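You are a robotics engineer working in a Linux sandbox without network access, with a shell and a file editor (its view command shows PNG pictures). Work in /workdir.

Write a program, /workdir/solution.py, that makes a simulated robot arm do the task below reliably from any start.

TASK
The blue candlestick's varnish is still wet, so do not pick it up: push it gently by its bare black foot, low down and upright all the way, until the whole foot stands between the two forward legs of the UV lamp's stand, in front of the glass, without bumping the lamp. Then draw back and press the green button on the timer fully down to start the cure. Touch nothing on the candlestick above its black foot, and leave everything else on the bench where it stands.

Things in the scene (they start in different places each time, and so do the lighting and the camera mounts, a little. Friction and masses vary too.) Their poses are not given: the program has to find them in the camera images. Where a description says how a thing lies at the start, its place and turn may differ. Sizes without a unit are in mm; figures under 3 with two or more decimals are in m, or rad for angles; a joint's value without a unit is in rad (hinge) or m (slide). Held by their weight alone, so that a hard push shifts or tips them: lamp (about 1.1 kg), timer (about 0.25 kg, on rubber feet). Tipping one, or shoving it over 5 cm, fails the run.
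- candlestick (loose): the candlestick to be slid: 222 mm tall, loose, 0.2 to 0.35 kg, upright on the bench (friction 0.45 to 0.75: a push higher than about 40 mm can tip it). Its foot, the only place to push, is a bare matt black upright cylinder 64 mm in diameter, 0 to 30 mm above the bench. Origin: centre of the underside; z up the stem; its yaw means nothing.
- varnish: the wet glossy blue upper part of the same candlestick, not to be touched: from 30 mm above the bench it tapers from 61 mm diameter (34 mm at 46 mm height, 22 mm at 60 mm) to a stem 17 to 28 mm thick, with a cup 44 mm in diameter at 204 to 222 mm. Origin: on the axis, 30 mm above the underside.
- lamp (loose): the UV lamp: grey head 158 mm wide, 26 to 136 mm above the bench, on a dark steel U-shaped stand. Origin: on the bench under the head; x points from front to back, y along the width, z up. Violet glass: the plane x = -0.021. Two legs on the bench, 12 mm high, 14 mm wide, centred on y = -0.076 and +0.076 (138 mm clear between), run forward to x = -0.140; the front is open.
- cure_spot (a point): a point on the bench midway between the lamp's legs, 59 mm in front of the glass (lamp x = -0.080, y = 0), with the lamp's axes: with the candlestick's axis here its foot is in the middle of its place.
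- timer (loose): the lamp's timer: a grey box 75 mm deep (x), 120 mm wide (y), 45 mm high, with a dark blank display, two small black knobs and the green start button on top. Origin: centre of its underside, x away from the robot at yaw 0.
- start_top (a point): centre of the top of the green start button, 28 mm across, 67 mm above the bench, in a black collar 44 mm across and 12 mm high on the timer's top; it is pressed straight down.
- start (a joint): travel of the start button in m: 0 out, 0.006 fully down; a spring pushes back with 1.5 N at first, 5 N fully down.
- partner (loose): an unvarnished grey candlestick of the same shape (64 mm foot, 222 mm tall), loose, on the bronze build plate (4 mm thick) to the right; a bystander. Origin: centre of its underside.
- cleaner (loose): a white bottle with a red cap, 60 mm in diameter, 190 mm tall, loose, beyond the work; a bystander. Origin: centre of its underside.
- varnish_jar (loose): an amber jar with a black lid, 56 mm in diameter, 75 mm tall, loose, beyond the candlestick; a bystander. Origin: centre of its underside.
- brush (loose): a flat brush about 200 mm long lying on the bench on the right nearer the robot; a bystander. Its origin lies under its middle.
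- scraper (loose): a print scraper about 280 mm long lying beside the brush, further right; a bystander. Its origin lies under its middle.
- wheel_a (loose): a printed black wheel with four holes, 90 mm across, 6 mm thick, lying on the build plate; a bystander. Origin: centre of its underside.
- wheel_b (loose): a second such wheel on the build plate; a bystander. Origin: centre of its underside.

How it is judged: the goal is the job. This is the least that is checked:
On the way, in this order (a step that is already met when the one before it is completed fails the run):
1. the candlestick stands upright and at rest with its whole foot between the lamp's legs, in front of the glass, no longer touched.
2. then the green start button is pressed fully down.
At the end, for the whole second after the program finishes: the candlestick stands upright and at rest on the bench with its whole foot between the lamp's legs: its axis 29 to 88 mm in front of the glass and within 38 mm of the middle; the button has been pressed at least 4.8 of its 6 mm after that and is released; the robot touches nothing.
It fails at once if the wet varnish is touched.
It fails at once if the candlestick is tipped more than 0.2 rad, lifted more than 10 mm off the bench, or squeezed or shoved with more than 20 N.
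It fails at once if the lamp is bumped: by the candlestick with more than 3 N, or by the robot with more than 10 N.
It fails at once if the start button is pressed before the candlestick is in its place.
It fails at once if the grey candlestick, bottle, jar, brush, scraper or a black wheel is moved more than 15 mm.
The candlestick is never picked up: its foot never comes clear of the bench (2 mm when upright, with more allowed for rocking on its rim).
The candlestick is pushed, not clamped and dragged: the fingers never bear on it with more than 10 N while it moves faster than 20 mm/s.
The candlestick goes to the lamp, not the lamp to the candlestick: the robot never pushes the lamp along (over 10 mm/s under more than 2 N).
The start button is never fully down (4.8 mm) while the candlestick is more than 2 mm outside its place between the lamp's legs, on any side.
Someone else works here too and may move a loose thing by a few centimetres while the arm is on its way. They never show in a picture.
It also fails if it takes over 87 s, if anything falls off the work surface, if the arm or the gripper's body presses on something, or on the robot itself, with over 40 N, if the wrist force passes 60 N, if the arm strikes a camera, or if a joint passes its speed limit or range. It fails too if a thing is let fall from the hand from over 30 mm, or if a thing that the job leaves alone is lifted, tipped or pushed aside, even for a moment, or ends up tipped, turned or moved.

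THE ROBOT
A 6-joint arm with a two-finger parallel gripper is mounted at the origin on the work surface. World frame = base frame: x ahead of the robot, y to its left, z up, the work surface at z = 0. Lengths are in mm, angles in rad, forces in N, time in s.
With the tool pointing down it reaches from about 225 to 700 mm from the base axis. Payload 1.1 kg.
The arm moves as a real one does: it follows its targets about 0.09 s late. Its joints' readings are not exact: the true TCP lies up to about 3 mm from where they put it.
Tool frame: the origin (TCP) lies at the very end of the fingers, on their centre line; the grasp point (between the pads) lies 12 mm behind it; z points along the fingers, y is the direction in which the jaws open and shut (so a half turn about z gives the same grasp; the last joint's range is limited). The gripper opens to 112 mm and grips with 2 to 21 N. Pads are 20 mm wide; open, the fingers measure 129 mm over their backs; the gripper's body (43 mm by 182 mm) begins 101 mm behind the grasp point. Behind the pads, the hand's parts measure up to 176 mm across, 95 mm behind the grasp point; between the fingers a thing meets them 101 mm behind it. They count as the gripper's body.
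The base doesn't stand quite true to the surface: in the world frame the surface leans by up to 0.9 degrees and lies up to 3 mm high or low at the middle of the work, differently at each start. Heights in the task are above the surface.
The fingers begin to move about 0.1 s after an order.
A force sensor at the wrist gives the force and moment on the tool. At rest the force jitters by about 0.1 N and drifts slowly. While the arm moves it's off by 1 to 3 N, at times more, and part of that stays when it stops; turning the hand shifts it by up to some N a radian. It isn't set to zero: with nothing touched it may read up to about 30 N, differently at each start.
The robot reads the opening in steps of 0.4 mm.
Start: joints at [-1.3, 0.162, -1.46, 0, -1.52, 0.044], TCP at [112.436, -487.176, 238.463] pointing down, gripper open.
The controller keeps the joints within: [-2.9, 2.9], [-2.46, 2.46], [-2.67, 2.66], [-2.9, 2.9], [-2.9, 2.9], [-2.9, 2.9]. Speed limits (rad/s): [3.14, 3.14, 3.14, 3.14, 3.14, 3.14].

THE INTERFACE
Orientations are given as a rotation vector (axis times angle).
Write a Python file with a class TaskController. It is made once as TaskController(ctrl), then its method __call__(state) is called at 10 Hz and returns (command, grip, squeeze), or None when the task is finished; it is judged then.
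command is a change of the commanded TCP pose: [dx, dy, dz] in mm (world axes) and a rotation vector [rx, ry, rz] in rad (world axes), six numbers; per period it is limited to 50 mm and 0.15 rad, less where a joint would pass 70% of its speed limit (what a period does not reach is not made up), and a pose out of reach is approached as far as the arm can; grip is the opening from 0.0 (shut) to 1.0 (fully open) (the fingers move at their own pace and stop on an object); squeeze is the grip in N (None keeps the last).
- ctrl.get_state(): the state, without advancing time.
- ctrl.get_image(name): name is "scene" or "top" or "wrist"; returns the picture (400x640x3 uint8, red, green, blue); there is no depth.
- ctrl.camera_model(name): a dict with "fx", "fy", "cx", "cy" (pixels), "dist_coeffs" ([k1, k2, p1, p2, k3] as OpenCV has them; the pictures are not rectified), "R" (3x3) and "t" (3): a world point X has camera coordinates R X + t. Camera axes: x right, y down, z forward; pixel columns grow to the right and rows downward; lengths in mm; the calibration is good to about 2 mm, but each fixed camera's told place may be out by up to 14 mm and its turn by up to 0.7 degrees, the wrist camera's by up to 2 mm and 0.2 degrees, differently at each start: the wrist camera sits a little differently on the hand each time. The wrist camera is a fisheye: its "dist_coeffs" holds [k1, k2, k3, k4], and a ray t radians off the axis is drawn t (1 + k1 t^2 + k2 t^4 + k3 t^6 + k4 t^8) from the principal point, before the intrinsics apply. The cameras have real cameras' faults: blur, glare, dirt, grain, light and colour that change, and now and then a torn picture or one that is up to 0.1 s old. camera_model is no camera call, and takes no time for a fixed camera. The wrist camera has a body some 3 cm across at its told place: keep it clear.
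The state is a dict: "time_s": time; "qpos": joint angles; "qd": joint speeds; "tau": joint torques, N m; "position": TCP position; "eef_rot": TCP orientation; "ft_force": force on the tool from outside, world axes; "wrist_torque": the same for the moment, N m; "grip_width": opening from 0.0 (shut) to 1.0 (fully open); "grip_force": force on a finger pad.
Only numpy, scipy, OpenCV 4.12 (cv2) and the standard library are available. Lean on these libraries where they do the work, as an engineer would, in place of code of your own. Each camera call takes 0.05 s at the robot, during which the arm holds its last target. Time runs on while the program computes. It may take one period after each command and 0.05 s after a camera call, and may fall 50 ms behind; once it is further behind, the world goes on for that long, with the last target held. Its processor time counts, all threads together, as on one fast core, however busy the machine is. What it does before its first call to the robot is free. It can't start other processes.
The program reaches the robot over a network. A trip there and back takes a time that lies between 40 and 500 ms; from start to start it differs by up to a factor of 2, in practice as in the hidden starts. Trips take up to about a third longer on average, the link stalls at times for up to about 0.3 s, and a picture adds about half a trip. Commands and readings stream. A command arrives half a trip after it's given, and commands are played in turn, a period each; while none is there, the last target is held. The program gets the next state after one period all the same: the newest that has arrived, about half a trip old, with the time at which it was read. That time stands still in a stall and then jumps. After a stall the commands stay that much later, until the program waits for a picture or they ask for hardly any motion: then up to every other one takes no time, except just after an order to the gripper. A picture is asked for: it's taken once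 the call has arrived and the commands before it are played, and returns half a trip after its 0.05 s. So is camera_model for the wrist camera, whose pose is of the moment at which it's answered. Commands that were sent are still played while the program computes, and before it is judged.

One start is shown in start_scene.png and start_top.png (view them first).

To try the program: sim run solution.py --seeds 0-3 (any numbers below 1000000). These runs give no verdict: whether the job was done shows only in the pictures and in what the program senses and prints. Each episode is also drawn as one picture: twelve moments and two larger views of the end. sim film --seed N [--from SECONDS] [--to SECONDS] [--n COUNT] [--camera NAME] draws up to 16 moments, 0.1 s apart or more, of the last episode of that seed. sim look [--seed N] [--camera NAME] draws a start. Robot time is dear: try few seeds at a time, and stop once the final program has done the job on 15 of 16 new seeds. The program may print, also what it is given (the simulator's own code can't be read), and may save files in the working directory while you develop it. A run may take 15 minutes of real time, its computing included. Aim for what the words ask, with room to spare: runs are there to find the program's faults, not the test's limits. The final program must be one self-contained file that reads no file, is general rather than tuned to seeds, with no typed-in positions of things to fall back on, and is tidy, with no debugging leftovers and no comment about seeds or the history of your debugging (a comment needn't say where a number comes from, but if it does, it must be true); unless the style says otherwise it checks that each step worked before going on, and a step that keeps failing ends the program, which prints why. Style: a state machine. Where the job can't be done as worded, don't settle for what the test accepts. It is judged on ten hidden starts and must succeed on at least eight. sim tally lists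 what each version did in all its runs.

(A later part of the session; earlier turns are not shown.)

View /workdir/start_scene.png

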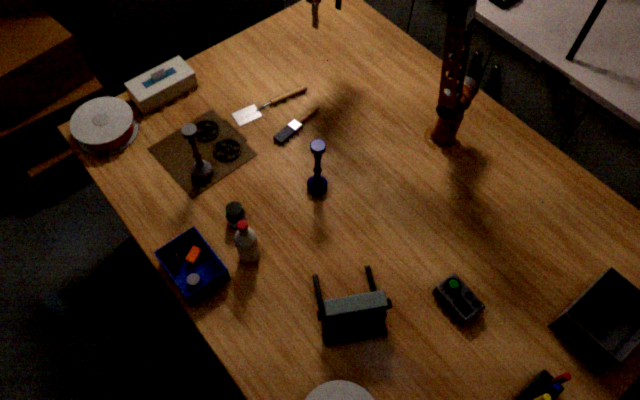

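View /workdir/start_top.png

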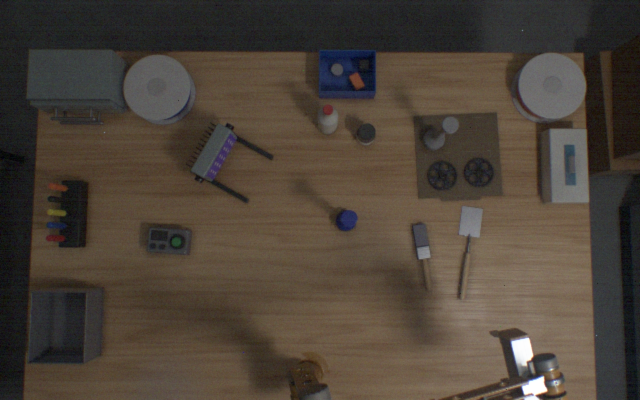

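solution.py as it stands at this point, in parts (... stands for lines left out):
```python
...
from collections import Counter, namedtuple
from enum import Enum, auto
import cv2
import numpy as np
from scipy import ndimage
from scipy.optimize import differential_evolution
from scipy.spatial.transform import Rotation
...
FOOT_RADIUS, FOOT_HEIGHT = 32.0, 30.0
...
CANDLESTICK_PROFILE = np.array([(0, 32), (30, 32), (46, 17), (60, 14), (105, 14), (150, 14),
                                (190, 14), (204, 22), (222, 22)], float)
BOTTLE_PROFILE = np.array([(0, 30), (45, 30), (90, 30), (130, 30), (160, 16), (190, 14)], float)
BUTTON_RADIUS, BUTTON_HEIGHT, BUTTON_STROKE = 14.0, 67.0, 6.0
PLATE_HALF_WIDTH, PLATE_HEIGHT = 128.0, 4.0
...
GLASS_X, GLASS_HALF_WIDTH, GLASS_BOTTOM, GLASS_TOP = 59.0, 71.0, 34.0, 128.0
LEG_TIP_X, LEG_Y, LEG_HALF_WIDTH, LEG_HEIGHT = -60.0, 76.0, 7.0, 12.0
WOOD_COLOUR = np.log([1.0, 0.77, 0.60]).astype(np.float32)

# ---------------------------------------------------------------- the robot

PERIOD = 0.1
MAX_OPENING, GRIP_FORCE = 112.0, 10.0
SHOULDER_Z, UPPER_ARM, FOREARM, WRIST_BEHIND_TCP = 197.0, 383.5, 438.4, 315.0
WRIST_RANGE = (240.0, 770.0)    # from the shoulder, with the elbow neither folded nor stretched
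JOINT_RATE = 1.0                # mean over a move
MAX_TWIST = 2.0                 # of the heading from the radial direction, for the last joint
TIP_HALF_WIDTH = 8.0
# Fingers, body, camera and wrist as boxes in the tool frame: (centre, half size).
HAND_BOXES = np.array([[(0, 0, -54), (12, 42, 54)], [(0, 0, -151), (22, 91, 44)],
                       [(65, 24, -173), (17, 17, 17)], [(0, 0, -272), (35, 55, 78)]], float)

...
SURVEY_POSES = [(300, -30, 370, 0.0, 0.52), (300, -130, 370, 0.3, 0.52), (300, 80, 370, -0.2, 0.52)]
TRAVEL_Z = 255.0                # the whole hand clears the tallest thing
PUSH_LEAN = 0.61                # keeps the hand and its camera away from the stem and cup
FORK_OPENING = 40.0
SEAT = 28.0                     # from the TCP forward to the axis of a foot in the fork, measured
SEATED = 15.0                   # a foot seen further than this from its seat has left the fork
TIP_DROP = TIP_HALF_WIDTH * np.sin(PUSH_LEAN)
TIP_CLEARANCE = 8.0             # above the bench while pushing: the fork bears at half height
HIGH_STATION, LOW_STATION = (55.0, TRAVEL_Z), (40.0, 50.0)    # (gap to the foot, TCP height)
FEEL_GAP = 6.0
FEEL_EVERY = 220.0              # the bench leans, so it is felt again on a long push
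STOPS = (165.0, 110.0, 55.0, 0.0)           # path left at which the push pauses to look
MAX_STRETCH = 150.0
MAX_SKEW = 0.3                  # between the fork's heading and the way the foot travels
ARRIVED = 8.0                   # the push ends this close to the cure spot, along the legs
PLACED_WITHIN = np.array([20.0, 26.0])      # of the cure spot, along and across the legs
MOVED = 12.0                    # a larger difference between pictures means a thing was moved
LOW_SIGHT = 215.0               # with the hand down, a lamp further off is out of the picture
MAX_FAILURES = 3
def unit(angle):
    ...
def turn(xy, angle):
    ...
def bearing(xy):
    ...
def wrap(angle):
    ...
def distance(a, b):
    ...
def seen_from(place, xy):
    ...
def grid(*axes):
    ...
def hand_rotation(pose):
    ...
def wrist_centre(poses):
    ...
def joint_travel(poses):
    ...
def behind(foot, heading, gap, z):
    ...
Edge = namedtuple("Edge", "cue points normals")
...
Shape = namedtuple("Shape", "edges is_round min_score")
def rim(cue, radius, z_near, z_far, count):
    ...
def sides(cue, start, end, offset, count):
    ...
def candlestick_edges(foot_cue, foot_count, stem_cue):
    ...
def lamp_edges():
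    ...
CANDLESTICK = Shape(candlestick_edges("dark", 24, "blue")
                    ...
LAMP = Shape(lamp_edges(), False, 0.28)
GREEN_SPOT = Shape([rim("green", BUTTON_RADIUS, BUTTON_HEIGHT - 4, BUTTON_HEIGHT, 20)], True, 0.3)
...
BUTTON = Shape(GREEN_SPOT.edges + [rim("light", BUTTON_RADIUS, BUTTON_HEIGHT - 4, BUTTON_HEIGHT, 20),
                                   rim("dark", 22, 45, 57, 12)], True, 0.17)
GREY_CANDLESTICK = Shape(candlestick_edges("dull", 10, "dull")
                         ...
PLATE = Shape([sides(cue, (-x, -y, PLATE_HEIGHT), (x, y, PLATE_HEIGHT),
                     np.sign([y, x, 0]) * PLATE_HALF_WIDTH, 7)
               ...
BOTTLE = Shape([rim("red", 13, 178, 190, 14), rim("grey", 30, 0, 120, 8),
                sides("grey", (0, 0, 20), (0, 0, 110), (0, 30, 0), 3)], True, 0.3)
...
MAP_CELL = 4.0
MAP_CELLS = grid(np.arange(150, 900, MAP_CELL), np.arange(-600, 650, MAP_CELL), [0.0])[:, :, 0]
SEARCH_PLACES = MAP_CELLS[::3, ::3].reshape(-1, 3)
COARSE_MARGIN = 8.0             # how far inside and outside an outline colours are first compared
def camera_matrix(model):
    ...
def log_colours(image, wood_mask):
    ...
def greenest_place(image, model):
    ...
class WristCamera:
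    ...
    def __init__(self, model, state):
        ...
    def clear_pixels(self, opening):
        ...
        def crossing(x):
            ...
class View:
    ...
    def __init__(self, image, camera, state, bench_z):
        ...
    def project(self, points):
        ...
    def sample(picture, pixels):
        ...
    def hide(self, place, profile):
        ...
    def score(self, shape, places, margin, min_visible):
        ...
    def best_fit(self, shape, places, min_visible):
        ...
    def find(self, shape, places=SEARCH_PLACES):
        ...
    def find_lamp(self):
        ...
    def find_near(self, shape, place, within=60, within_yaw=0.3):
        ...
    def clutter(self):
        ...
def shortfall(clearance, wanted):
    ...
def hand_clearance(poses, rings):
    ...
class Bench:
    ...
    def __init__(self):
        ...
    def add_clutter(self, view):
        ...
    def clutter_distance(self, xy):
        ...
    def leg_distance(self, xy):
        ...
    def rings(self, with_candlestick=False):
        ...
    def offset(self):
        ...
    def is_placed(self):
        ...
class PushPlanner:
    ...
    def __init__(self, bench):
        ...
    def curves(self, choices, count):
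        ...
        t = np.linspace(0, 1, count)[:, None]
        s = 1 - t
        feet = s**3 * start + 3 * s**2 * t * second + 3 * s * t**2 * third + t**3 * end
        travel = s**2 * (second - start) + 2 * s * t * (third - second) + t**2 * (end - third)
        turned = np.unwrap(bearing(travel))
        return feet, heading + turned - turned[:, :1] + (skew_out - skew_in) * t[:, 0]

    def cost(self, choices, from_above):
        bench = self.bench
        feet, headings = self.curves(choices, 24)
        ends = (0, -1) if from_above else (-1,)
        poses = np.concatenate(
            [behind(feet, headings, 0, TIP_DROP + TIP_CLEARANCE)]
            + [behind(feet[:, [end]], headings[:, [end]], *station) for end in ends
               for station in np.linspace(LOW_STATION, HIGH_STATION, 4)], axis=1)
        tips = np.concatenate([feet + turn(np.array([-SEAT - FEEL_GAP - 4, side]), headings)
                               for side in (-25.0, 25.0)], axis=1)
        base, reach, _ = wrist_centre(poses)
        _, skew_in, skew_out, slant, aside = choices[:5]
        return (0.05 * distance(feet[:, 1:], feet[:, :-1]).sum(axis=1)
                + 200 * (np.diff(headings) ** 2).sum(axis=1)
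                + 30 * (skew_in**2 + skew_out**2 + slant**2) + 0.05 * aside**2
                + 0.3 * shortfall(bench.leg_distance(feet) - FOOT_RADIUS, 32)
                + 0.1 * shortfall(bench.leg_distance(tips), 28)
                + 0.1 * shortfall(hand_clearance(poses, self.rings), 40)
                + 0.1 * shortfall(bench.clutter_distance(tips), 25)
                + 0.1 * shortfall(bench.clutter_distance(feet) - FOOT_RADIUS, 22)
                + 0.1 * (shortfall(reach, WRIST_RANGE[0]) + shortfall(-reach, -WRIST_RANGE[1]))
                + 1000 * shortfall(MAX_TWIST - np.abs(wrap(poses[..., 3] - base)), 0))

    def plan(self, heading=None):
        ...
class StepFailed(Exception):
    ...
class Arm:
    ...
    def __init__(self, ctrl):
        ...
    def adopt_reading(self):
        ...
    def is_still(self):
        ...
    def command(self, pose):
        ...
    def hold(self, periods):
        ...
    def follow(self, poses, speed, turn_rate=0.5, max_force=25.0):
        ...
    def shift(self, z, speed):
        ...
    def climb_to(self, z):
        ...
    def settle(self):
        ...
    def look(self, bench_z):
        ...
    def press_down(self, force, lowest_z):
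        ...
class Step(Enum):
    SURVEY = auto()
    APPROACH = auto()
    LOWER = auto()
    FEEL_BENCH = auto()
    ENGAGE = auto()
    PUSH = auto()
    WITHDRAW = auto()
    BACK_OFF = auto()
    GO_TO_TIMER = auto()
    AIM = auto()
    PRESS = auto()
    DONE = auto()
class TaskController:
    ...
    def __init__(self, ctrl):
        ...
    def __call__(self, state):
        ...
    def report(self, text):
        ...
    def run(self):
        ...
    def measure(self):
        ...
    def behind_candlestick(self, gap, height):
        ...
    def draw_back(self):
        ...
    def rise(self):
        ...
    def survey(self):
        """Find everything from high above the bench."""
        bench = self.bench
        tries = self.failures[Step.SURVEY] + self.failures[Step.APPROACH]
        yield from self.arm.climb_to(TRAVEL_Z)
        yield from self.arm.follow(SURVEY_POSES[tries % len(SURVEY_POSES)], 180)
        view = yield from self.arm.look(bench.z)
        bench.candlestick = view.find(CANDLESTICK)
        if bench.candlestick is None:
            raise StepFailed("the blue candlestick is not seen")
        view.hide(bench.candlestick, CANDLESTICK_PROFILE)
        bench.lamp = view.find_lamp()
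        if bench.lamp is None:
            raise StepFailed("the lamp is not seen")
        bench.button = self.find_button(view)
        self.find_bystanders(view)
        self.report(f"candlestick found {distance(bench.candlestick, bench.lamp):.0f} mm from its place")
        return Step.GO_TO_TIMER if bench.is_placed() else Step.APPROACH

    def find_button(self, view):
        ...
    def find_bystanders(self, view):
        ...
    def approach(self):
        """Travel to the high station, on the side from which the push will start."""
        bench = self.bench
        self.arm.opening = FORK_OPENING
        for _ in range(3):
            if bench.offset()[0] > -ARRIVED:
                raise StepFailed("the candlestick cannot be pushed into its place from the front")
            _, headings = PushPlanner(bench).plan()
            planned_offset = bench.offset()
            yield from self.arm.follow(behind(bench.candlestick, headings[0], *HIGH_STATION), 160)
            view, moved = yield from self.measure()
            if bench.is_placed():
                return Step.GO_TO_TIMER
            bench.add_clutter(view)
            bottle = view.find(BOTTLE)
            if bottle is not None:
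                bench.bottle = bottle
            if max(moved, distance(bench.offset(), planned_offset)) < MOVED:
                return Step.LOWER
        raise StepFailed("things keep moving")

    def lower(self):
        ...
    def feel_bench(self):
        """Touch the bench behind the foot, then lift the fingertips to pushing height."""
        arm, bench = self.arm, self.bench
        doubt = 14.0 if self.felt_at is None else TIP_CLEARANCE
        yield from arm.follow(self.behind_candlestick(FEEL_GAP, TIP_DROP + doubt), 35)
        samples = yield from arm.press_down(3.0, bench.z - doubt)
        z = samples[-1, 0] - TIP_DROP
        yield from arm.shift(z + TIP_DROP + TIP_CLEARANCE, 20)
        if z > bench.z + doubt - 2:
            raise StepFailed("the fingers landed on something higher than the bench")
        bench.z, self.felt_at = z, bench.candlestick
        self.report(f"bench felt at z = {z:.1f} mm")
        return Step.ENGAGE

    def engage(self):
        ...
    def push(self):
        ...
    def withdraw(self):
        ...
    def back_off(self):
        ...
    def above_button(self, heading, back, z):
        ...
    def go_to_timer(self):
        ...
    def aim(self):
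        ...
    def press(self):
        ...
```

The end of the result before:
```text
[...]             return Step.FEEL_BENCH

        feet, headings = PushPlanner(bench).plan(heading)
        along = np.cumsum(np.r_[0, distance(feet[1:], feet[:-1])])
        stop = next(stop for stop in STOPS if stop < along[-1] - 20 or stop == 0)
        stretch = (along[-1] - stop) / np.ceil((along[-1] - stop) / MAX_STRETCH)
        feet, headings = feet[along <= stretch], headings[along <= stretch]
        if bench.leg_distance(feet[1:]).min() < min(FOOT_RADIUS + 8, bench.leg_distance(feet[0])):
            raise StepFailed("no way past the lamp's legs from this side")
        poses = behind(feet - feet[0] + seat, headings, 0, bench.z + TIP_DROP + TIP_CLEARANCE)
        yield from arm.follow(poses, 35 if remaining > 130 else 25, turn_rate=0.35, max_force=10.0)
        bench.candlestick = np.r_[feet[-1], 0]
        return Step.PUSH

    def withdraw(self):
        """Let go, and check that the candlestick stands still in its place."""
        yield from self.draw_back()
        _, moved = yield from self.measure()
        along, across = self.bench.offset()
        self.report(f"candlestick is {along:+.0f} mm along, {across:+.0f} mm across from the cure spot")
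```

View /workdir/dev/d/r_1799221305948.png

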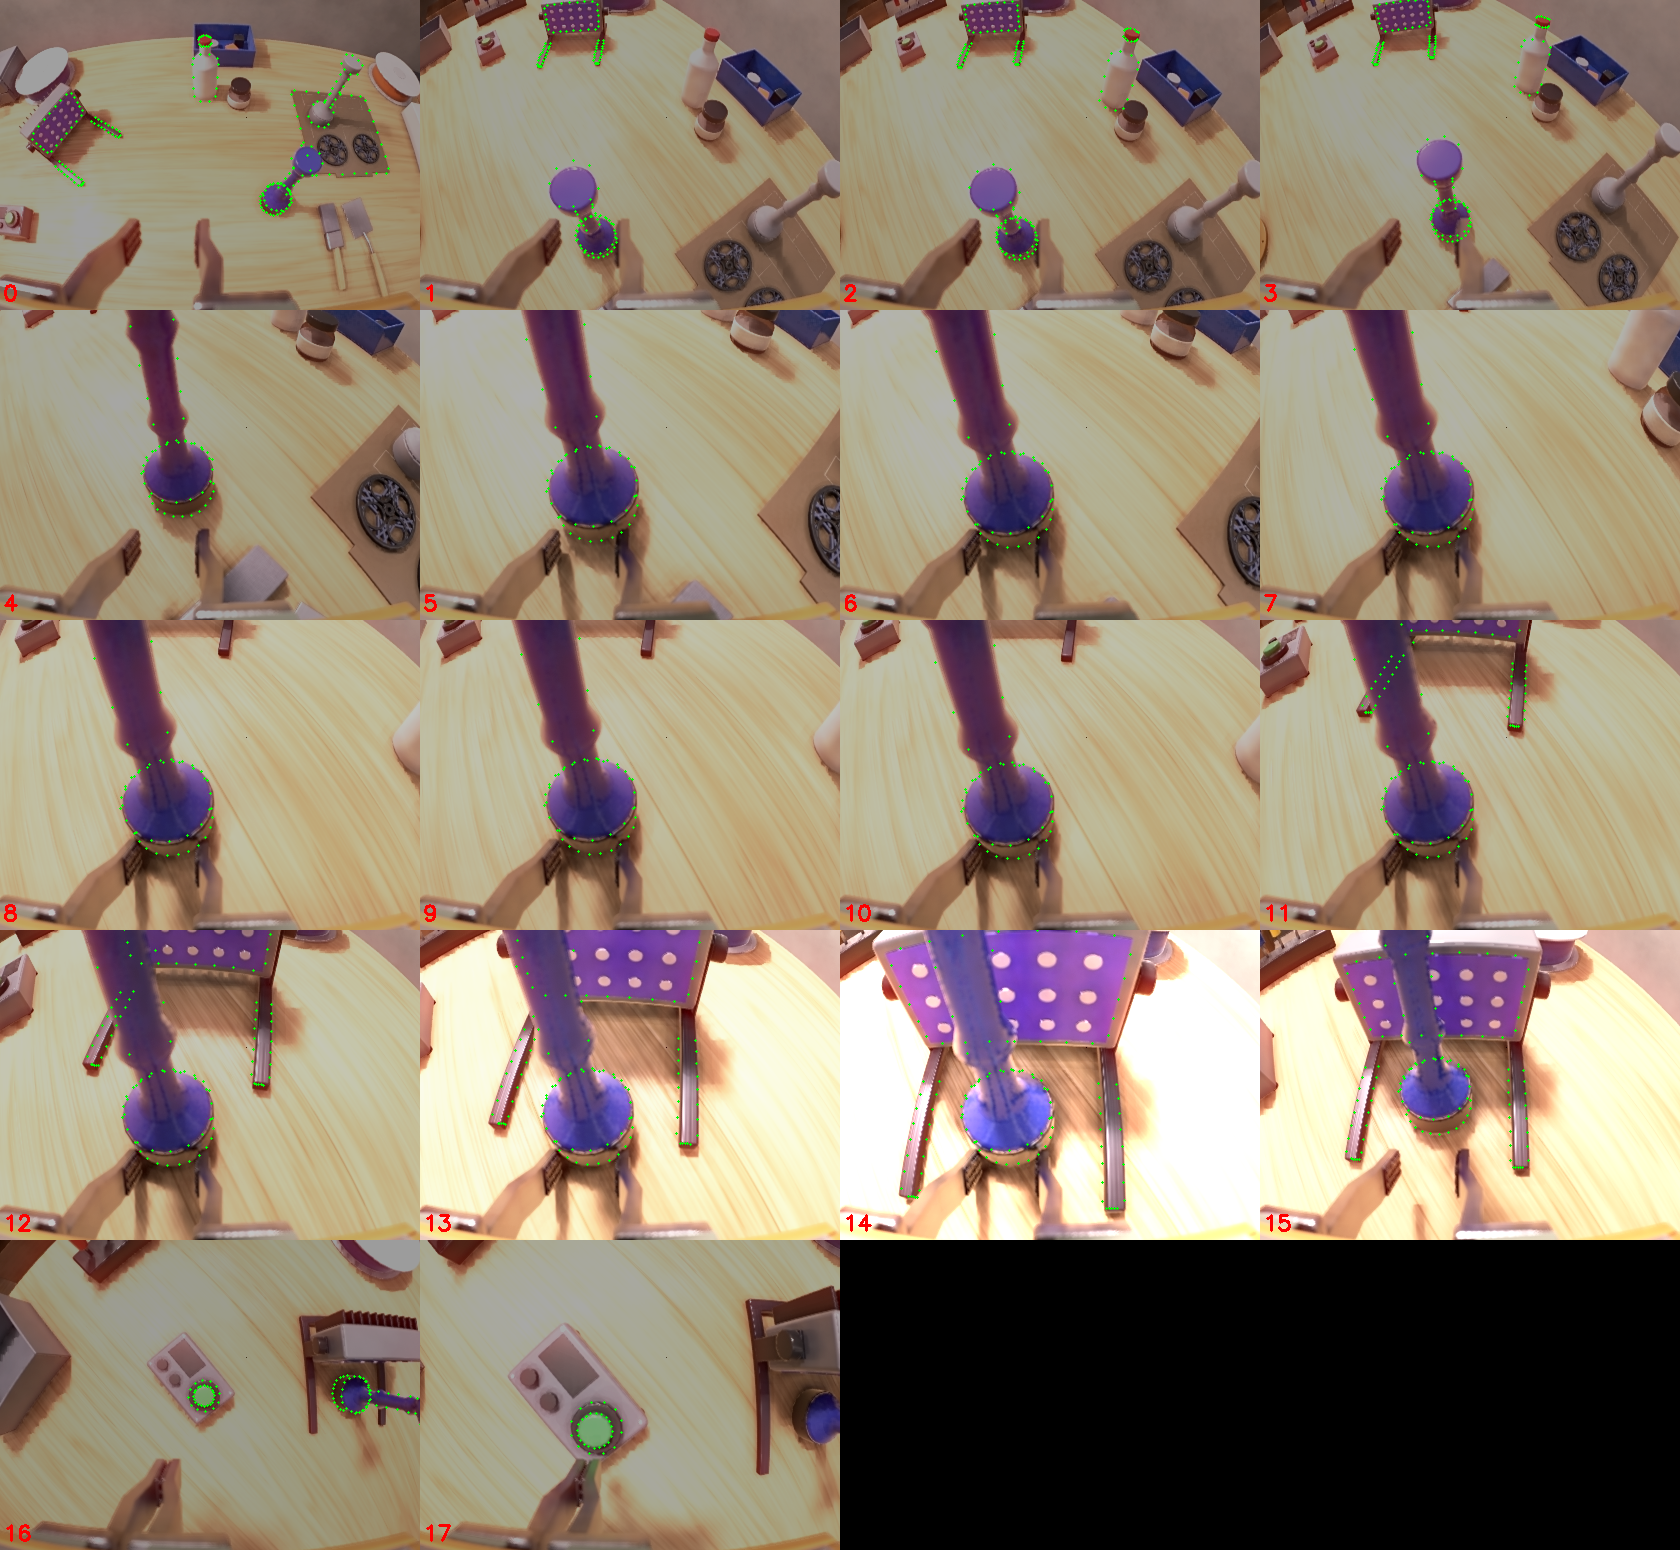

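```bash
cd /workdir; python3 - <<'E'
s=open('solution.py').read()
def rep(a,b):
    global s
    assert s.count(a)==1,a
    s=s.replace(a,b)
rep("""        doubt = 14.0 if self.felt_at is None else TIP_CLEARANCE
""","""        doubt = 14.0 if self.felt_at is None else 10.0      # about the bench's height here
""")
rep("planned_offset = bench.offset()","planned_lamp = bench.lamp")
rep("if max(moved, distance(bench.offset(), planned_offset)) < MOVED:","if moved < MOVED and distance(bench.lamp, planned_lamp) < 2 * MOVED:")
rep("""        self.report(f"candlestick found {distance(bench.candlestick, bench.lamp):.0f} mm from its place")
""","""        self.report(f"candlestick found {np.linalg.norm(bench.offset()):.0f} mm from its place")
""")
rep("""        _, skew_in, skew_out, slant, aside = choices[:5]
""","""        _, skew_in, skew_out, slant, aside = choices[:5]
        # A short, smooth, head-on push that is clear of everything and within the arm's range.
""")
rep('''    def cost(self, choices, from_above):
''','''    def cost(self, choices, from_above):
        """Cost of each column of choices, including the hand's ways down and up again."""
''')
rep("JOINT_RATE = 1.0                # mean over a move","JOINT_RATE = 1.0                # of the busiest joint, as a mean over a move")
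open('solution.py','w').write(s)
E
cat > dev/t5.py <<'E'
import sys; sys.path.insert(0,'.')
from solution import *
np.set_printoptions(precision=1,suppress=True,linewidth=150)
rng=np.random.default_rng(1); res=[]
for n in range(90):
    b=Bench(); b.lamp=np.array([rng.uniform(540,670),rng.uniform(50,250),rng.uniform(.7,1.25)]); b.free_distance=np.full(b.clutter.shape,500.)
    while True:
        off=np.array([rng.uniform(-170,-70),rng.uniform(-140,150)]) if n<60 else np.array([rng.uniform(-550,-170),rng.uniform(-200,170)])
        b.candlestick=np.r_[b.lamp[:2]+turn(off,b.lamp[2]),0]
        if b.leg_distance(b.candlestick)>42 and 380<b.candlestick[0]<670: break
    c0=b.leg_distance(b.candlestick)-32; h=PushPlanner(b).plan()[1][0]; h0=h; lo=999; tip=999; rr=[wrist_centre(behind(b.candlestick,h,*s))[1] for s in (HIGH_STATION,LOW_STATION)]; k=0; bad=''
    while b.offset()[0]<-ARRIVED:
        feet,hs=PushPlanner(b).plan(h); along=np.cumsum(np.r_[0,distance(feet[1:],feet[:-1])])
        stop=next(s for s in STOPS if s<along[-1]-20 or s==0); st=(along[-1]-stop)/np.ceil((along[-1]-stop)/MAX_STRETCH)
        feet,hs=feet[along<=st],hs[along<=st]
        if b.leg_distance(feet[1:]).min()<min(40,b.leg_distance(feet[0])): bad='NOWAY'
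        lo=min(lo,b.leg_distance(feet).min()-32); tip=min(tip,*[b.leg_distance(feet+turn(np.array([-33.,s]),hs)).min() for s in(-29,29)]); rr+=list(wrist_centre(behind(feet,hs,0,12))[1])
        b.candlestick=np.r_[feet[-1],0]; h=hs[-1]; k+=1
    res.append((lo,tip,min(rr),max(rr),k,abs(b.offset()[1])))
    if lo<22 or tip<15 or bad or min(rr)<220 or max(rr)>795: print(off,'start gap %.0f'%c0,'h0 rel %.2f'%(h0-b.lamp[2]),np.array(res[-1]),bad)
res=np.array(res); print(res.min(0),res.max(0))
E
python3 dev/t5.py
```

```text
[-124.7 -101.1] start gap 35 h0 rel 0.95 [ 20.7  34.6 447.2 746.6   4.    1.5] 
[-107.7   85.2] start gap 16 h0 rel -2.02 [ 15.7  19.4 383.2 673.6   4.    1. ] 
[-110.7  -64.6] start gap 19 h0 rel 0.68 [ 12.7  28.1 466.2 739.    3.    2.5] 
[-105.4   68.8] start gap 13 h0 rel -1.73 [ 13.4  17.1 394.9 592.9   3.    1.5] 
[-106.1   93.5] start gap 15 h0 rel -2.11 [ 15.2  21.5 344.5 640.3   4.    0.7] 
[-106.8   95. ] start gap 16 h0 rel -2.10 [ 16.3  24.1 338.6 542.    4.    0.9] 
[-133.2 -108.2] start gap 45 h0 rel 0.58 [ 20.8  34.9 493.2 772.    4.    1.4] 
[-94.1  33.1] start gap 17 h0 rel -1.15 [ 17.5  21.1 390.3 590.3   2.    1.4] 
[-107.5   61.2] start gap 16 h0 rel -1.61 [ 16.1  19.9 369.8 590.1   3.    1.7] 
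[-122.3 -103. ] start gap 33 h0 rel 0.90 [ 14.3  31.8 391.5 739.8   4.    1.1] 
[-90.8  35.5] start gap 14 h0 rel -1.12 [ 13.5  19.2 312.  456.8   2.    0.2] 
[-102.8  105.1] start gap 16 h0 rel -2.23 [ 16.2  26.2 259.4 552.4   4.    0.3] 
[-94.7 -42. ] start gap 12 h0 rel 0.45 [ 11.3  25.3 521.1 727.    2.    1.5] 
[-108.4 -130.7] start gap 36 h0 rel 0.37 [ -5.1  14.6 531.9 793.4   4.    2.5] NOWAY
[-103.    60.9] start gap 12 h0 rel -1.61 [ 11.7  15.6 401.9 573.5   3.    2.2] 
[ -94.5 -121. ] start gap 19 h0 rel 1.10 [ -6.6  12.9 417.8 797.1   4.    1.5] NOWAY
[-108.   -67.5] start gap 16 h0 rel 0.73 [ 10.1  25.7 427.3 718.9   3.    2.1] 
[-111.5 -121.1] start gap 32 h0 rel 0.68 [ 12.2  32.3 468.2 775.5   4.    1.6] 
[ -71.6 -139.2] start gap 25 h0 rel 0.91 [-32.    0.  381.3 769.3   3.    6. ] NOWAY
[-165.3 -120.2] start gap 80 h0 rel 0.39 [ 21.3  36.8 493.5 770.2   4.    1.6] 
[-107.3  -82.9] start gap 15 h0 rel 0.31 [  2.6  21.8 588.  779.9   3.    1.1] NOWAY
[-32.    0.  238.9 434.2   2.    0. ] [ 36.9  39.9 588.  797.1   6.    6. ]
```

```bash
cd /workdir; python3 - <<'E'
s=open('solution.py').read()
def rep(a,b):
    global s
    assert s.count(a)==1,a
    s=s.replace(a,b)
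rep("WRIST_RANGE = (240.0, 770.0)","WRIST_RANGE = (240.0, 780.0)")
rep("""                + 0.3 * shortfall(bench.leg_distance(feet) - FOOT_RADIUS, 32)
""","""                + 0.3 * shortfall(leg_gap, 32) + 5 * shortfall(leg_gap, 18)
""")
rep("""        base, reach, _ = wrist_centre(poses)
        _, skew""","""        leg_gap = bench.leg_distance(feet) - FOOT_RADIUS
        base, reach, _ = wrist_centre(poses)
        _, skew""")
open('solution.py','w').write(s)
E
python3 dev/t5.py | grep -E "NOWAY|^\[.*\] \[[^a-z]*$"; sim run solution.py --seeds 1000-1007
```

```text
[  9.4  14.6 238.9 434.2   2.    0. ] [ 36.4  39.4 558.3 900.3   6.    2.3]
seed 1000: ran (58.21 s, 1.18 s of it while the program computed)
  peaks (forces smoothed over 0.04 s; joint_speed as a share of its limit): {'wrist_N': 10.67, 'joint_speed': 0.39}; upsets: ['candlestick was moved 30 mm at 6.5 s']
  printed:
      3.9 s  candlestick found 377 mm from its place
      7.8 s  something stands 27 mm from where it was expected
     17.7 s  bench felt at z = -2.4 mm
     33.4 s  bench felt at z = -5.9 mm
     43.1 s  candlestick is +0 mm along, +2 mm across from the cure spot
     56.8 s  button pressed 6.4 mm with 7.6 N
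     56.8 s  done
seed 1001: ran (64.28 s, 2.08 s of it while the program computed)
  peaks (forces smoothed over 0.04 s; joint_speed as a share of its limit): {'wrist_N': 11.19, 'joint_speed': 0.44}; upsets: ['candlestick was moved 31 mm at 9.5 s']
  printed:
      4.2 s  candlestick found 400 mm from its place
     11.0 s  something stands 30 mm from where it was expected
     11.7 s  LOWER failed: the candlestick was moved
     24.7 s  bench felt at z = -4.4 mm
     40.8 s  bench felt at z = -2.8 mm
     50.7 s  candlestick is -2 mm along, +0 mm across from the cure spot
     62.8 s  button pressed 6.5 mm with 7.5 N
     62.8 s  done
seed 1002: ran (49.33 s, 1.47 s of it while the program computed)
  peaks (forces smoothed over 0.04 s; joint_speed as a share of its limit): {'wrist_N': 10.44, 'joint_speed': 0.43}
  printed:
      3.9 s  candlestick found 309 mm from its place
     15.5 s  bench felt at z = 0.5 mm
     31.7 s  candlestick is -2 mm along, +1 mm across from the cure spot
     47.9 s  button pressed 6.2 mm with 7.4 N
     47.9 s  done
seed 1003: ran (44.99 s, 1.38 s of it while the program computed)
  peaks (forces smoothed over 0.04 s; joint_speed as a share of its limit): {'wrist_N': 19.49, 'joint_speed': 0.53}; upsets: ['candlestick was moved 34 mm at 6.0 s']
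  printed:
      3.9 s  candlestick found 174 mm from its place
      6.6 s  something stands 34 mm from where it was expected
     17.8 s  bench felt at z = 0.4 mm
     31.5 s  candlestick is -2 mm along, +1 mm across from the cure spot
     43.6 s  button pressed 6.0 mm with 8.0 N
     43.6 s  done
seed 1004: ran (60.73 s, 1.29 s of it while the program computed)
  peaks (forces smoothed over 0.04 s; joint_speed as a share of its limit): {'wrist_N': 9.42, 'joint_speed': 0.41}; upsets: ['candlestick was moved 32 mm at 8.3 s']
  printed:
      3.9 s  candlestick found 388 mm from its place
     10.2 s  something stands 32 mm from where it was expected
     10.7 s  LOWER failed: the candlestick was moved
     22.6 s  bench felt at z = -4.2 mm
     36.0 s  bench felt at z = -1.9 mm
     47.7 s  candlestick is +1 mm along, +0 mm across from the cure spot
     59.3 s  button pressed 6.3 mm with 7.8 N
     59.3 s  done
seed 1005: ran (43.93 s, 1.3 s of it while the program computed)
  peaks (forces smoothed over 0.04 s; joint_speed as a share of its limit): {'wrist_N': 9.24, 'joint_speed': 0.44}
  printed:
      4.0 s  candlestick found 268 mm from its place
     15.7 s  bench felt at z = -2.7 mm
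     31.3 s  candlestick is +0 mm along, -1 mm across from the cure spot
     42.5 s  button pressed 6.1 mm with 7.3 N
     42.5 s  done
seed 1006: ran (62.0 s, 1.68 s of it while the program computed)
  peaks (forces smoothed over 0.04 s; joint_speed as a share of its limit): {'wrist_N': 10.48, 'joint_speed': 0.46}; upsets: ['candlestick was moved 27 mm at 9.2 s']
  printed:
      4.1 s  candlestick found 307 mm from its place
     11.0 s  something stands 26 mm from where it was expected
     11.6 s  LOWER failed: the candlestick was moved
     24.1 s  bench felt at z = -2.8 mm
     39.2 s  bench felt at z = -0.5 mm
     48.7 s  candlestick is +1 mm along, +1 mm across from the cure spot
     60.5 s  button pressed 6.1 mm with 7.1 N
     60.5 s  done
seed 1007: ran (59.57 s, 1.63 s of it while the program computed)
  peaks (forces smoothed over 0.04 s; joint_speed as a share of its limit): {'wrist_N': 11.23, 'joint_speed': 0.38}; upsets: ['candlestick was moved 19 mm at 6.9 s']
  printed:
      4.1 s  candlestick found 343 mm from its place
      8.0 s  something stands 17 mm from where it was expected
     19.0 s  bench felt at z = -3.2 mm
     33.9 s  bench felt at z = -4.4 mm
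     45.0 s  candlestick is +9 mm along, +2 mm across from the cure spot
     58.0 s  button pressed 6.2 mm with 7.7 N
     58.0 s  done
seed 1000 drawn, picture: /workdir/pics/film_26_1000.png
seed 1001 drawn, picture: /workdir/pics/film_26_1001.png
seed 1002 drawn, picture: /workdir/pics/film_26_1002.png
seed 1003 drawn, picture: /workdir/pics/film_26_1003.png
seed 1004 drawn, picture: /workdir/pics/film_26_1004.png
seed 1005 drawn, picture: /workdir/pics/film_26_1005.png
seed 1006 drawn, picture: /workdir/pics/film_26_1006.png
seed 1007 drawn, picture: /workdir/pics/film_26_1007.png
8 run
```

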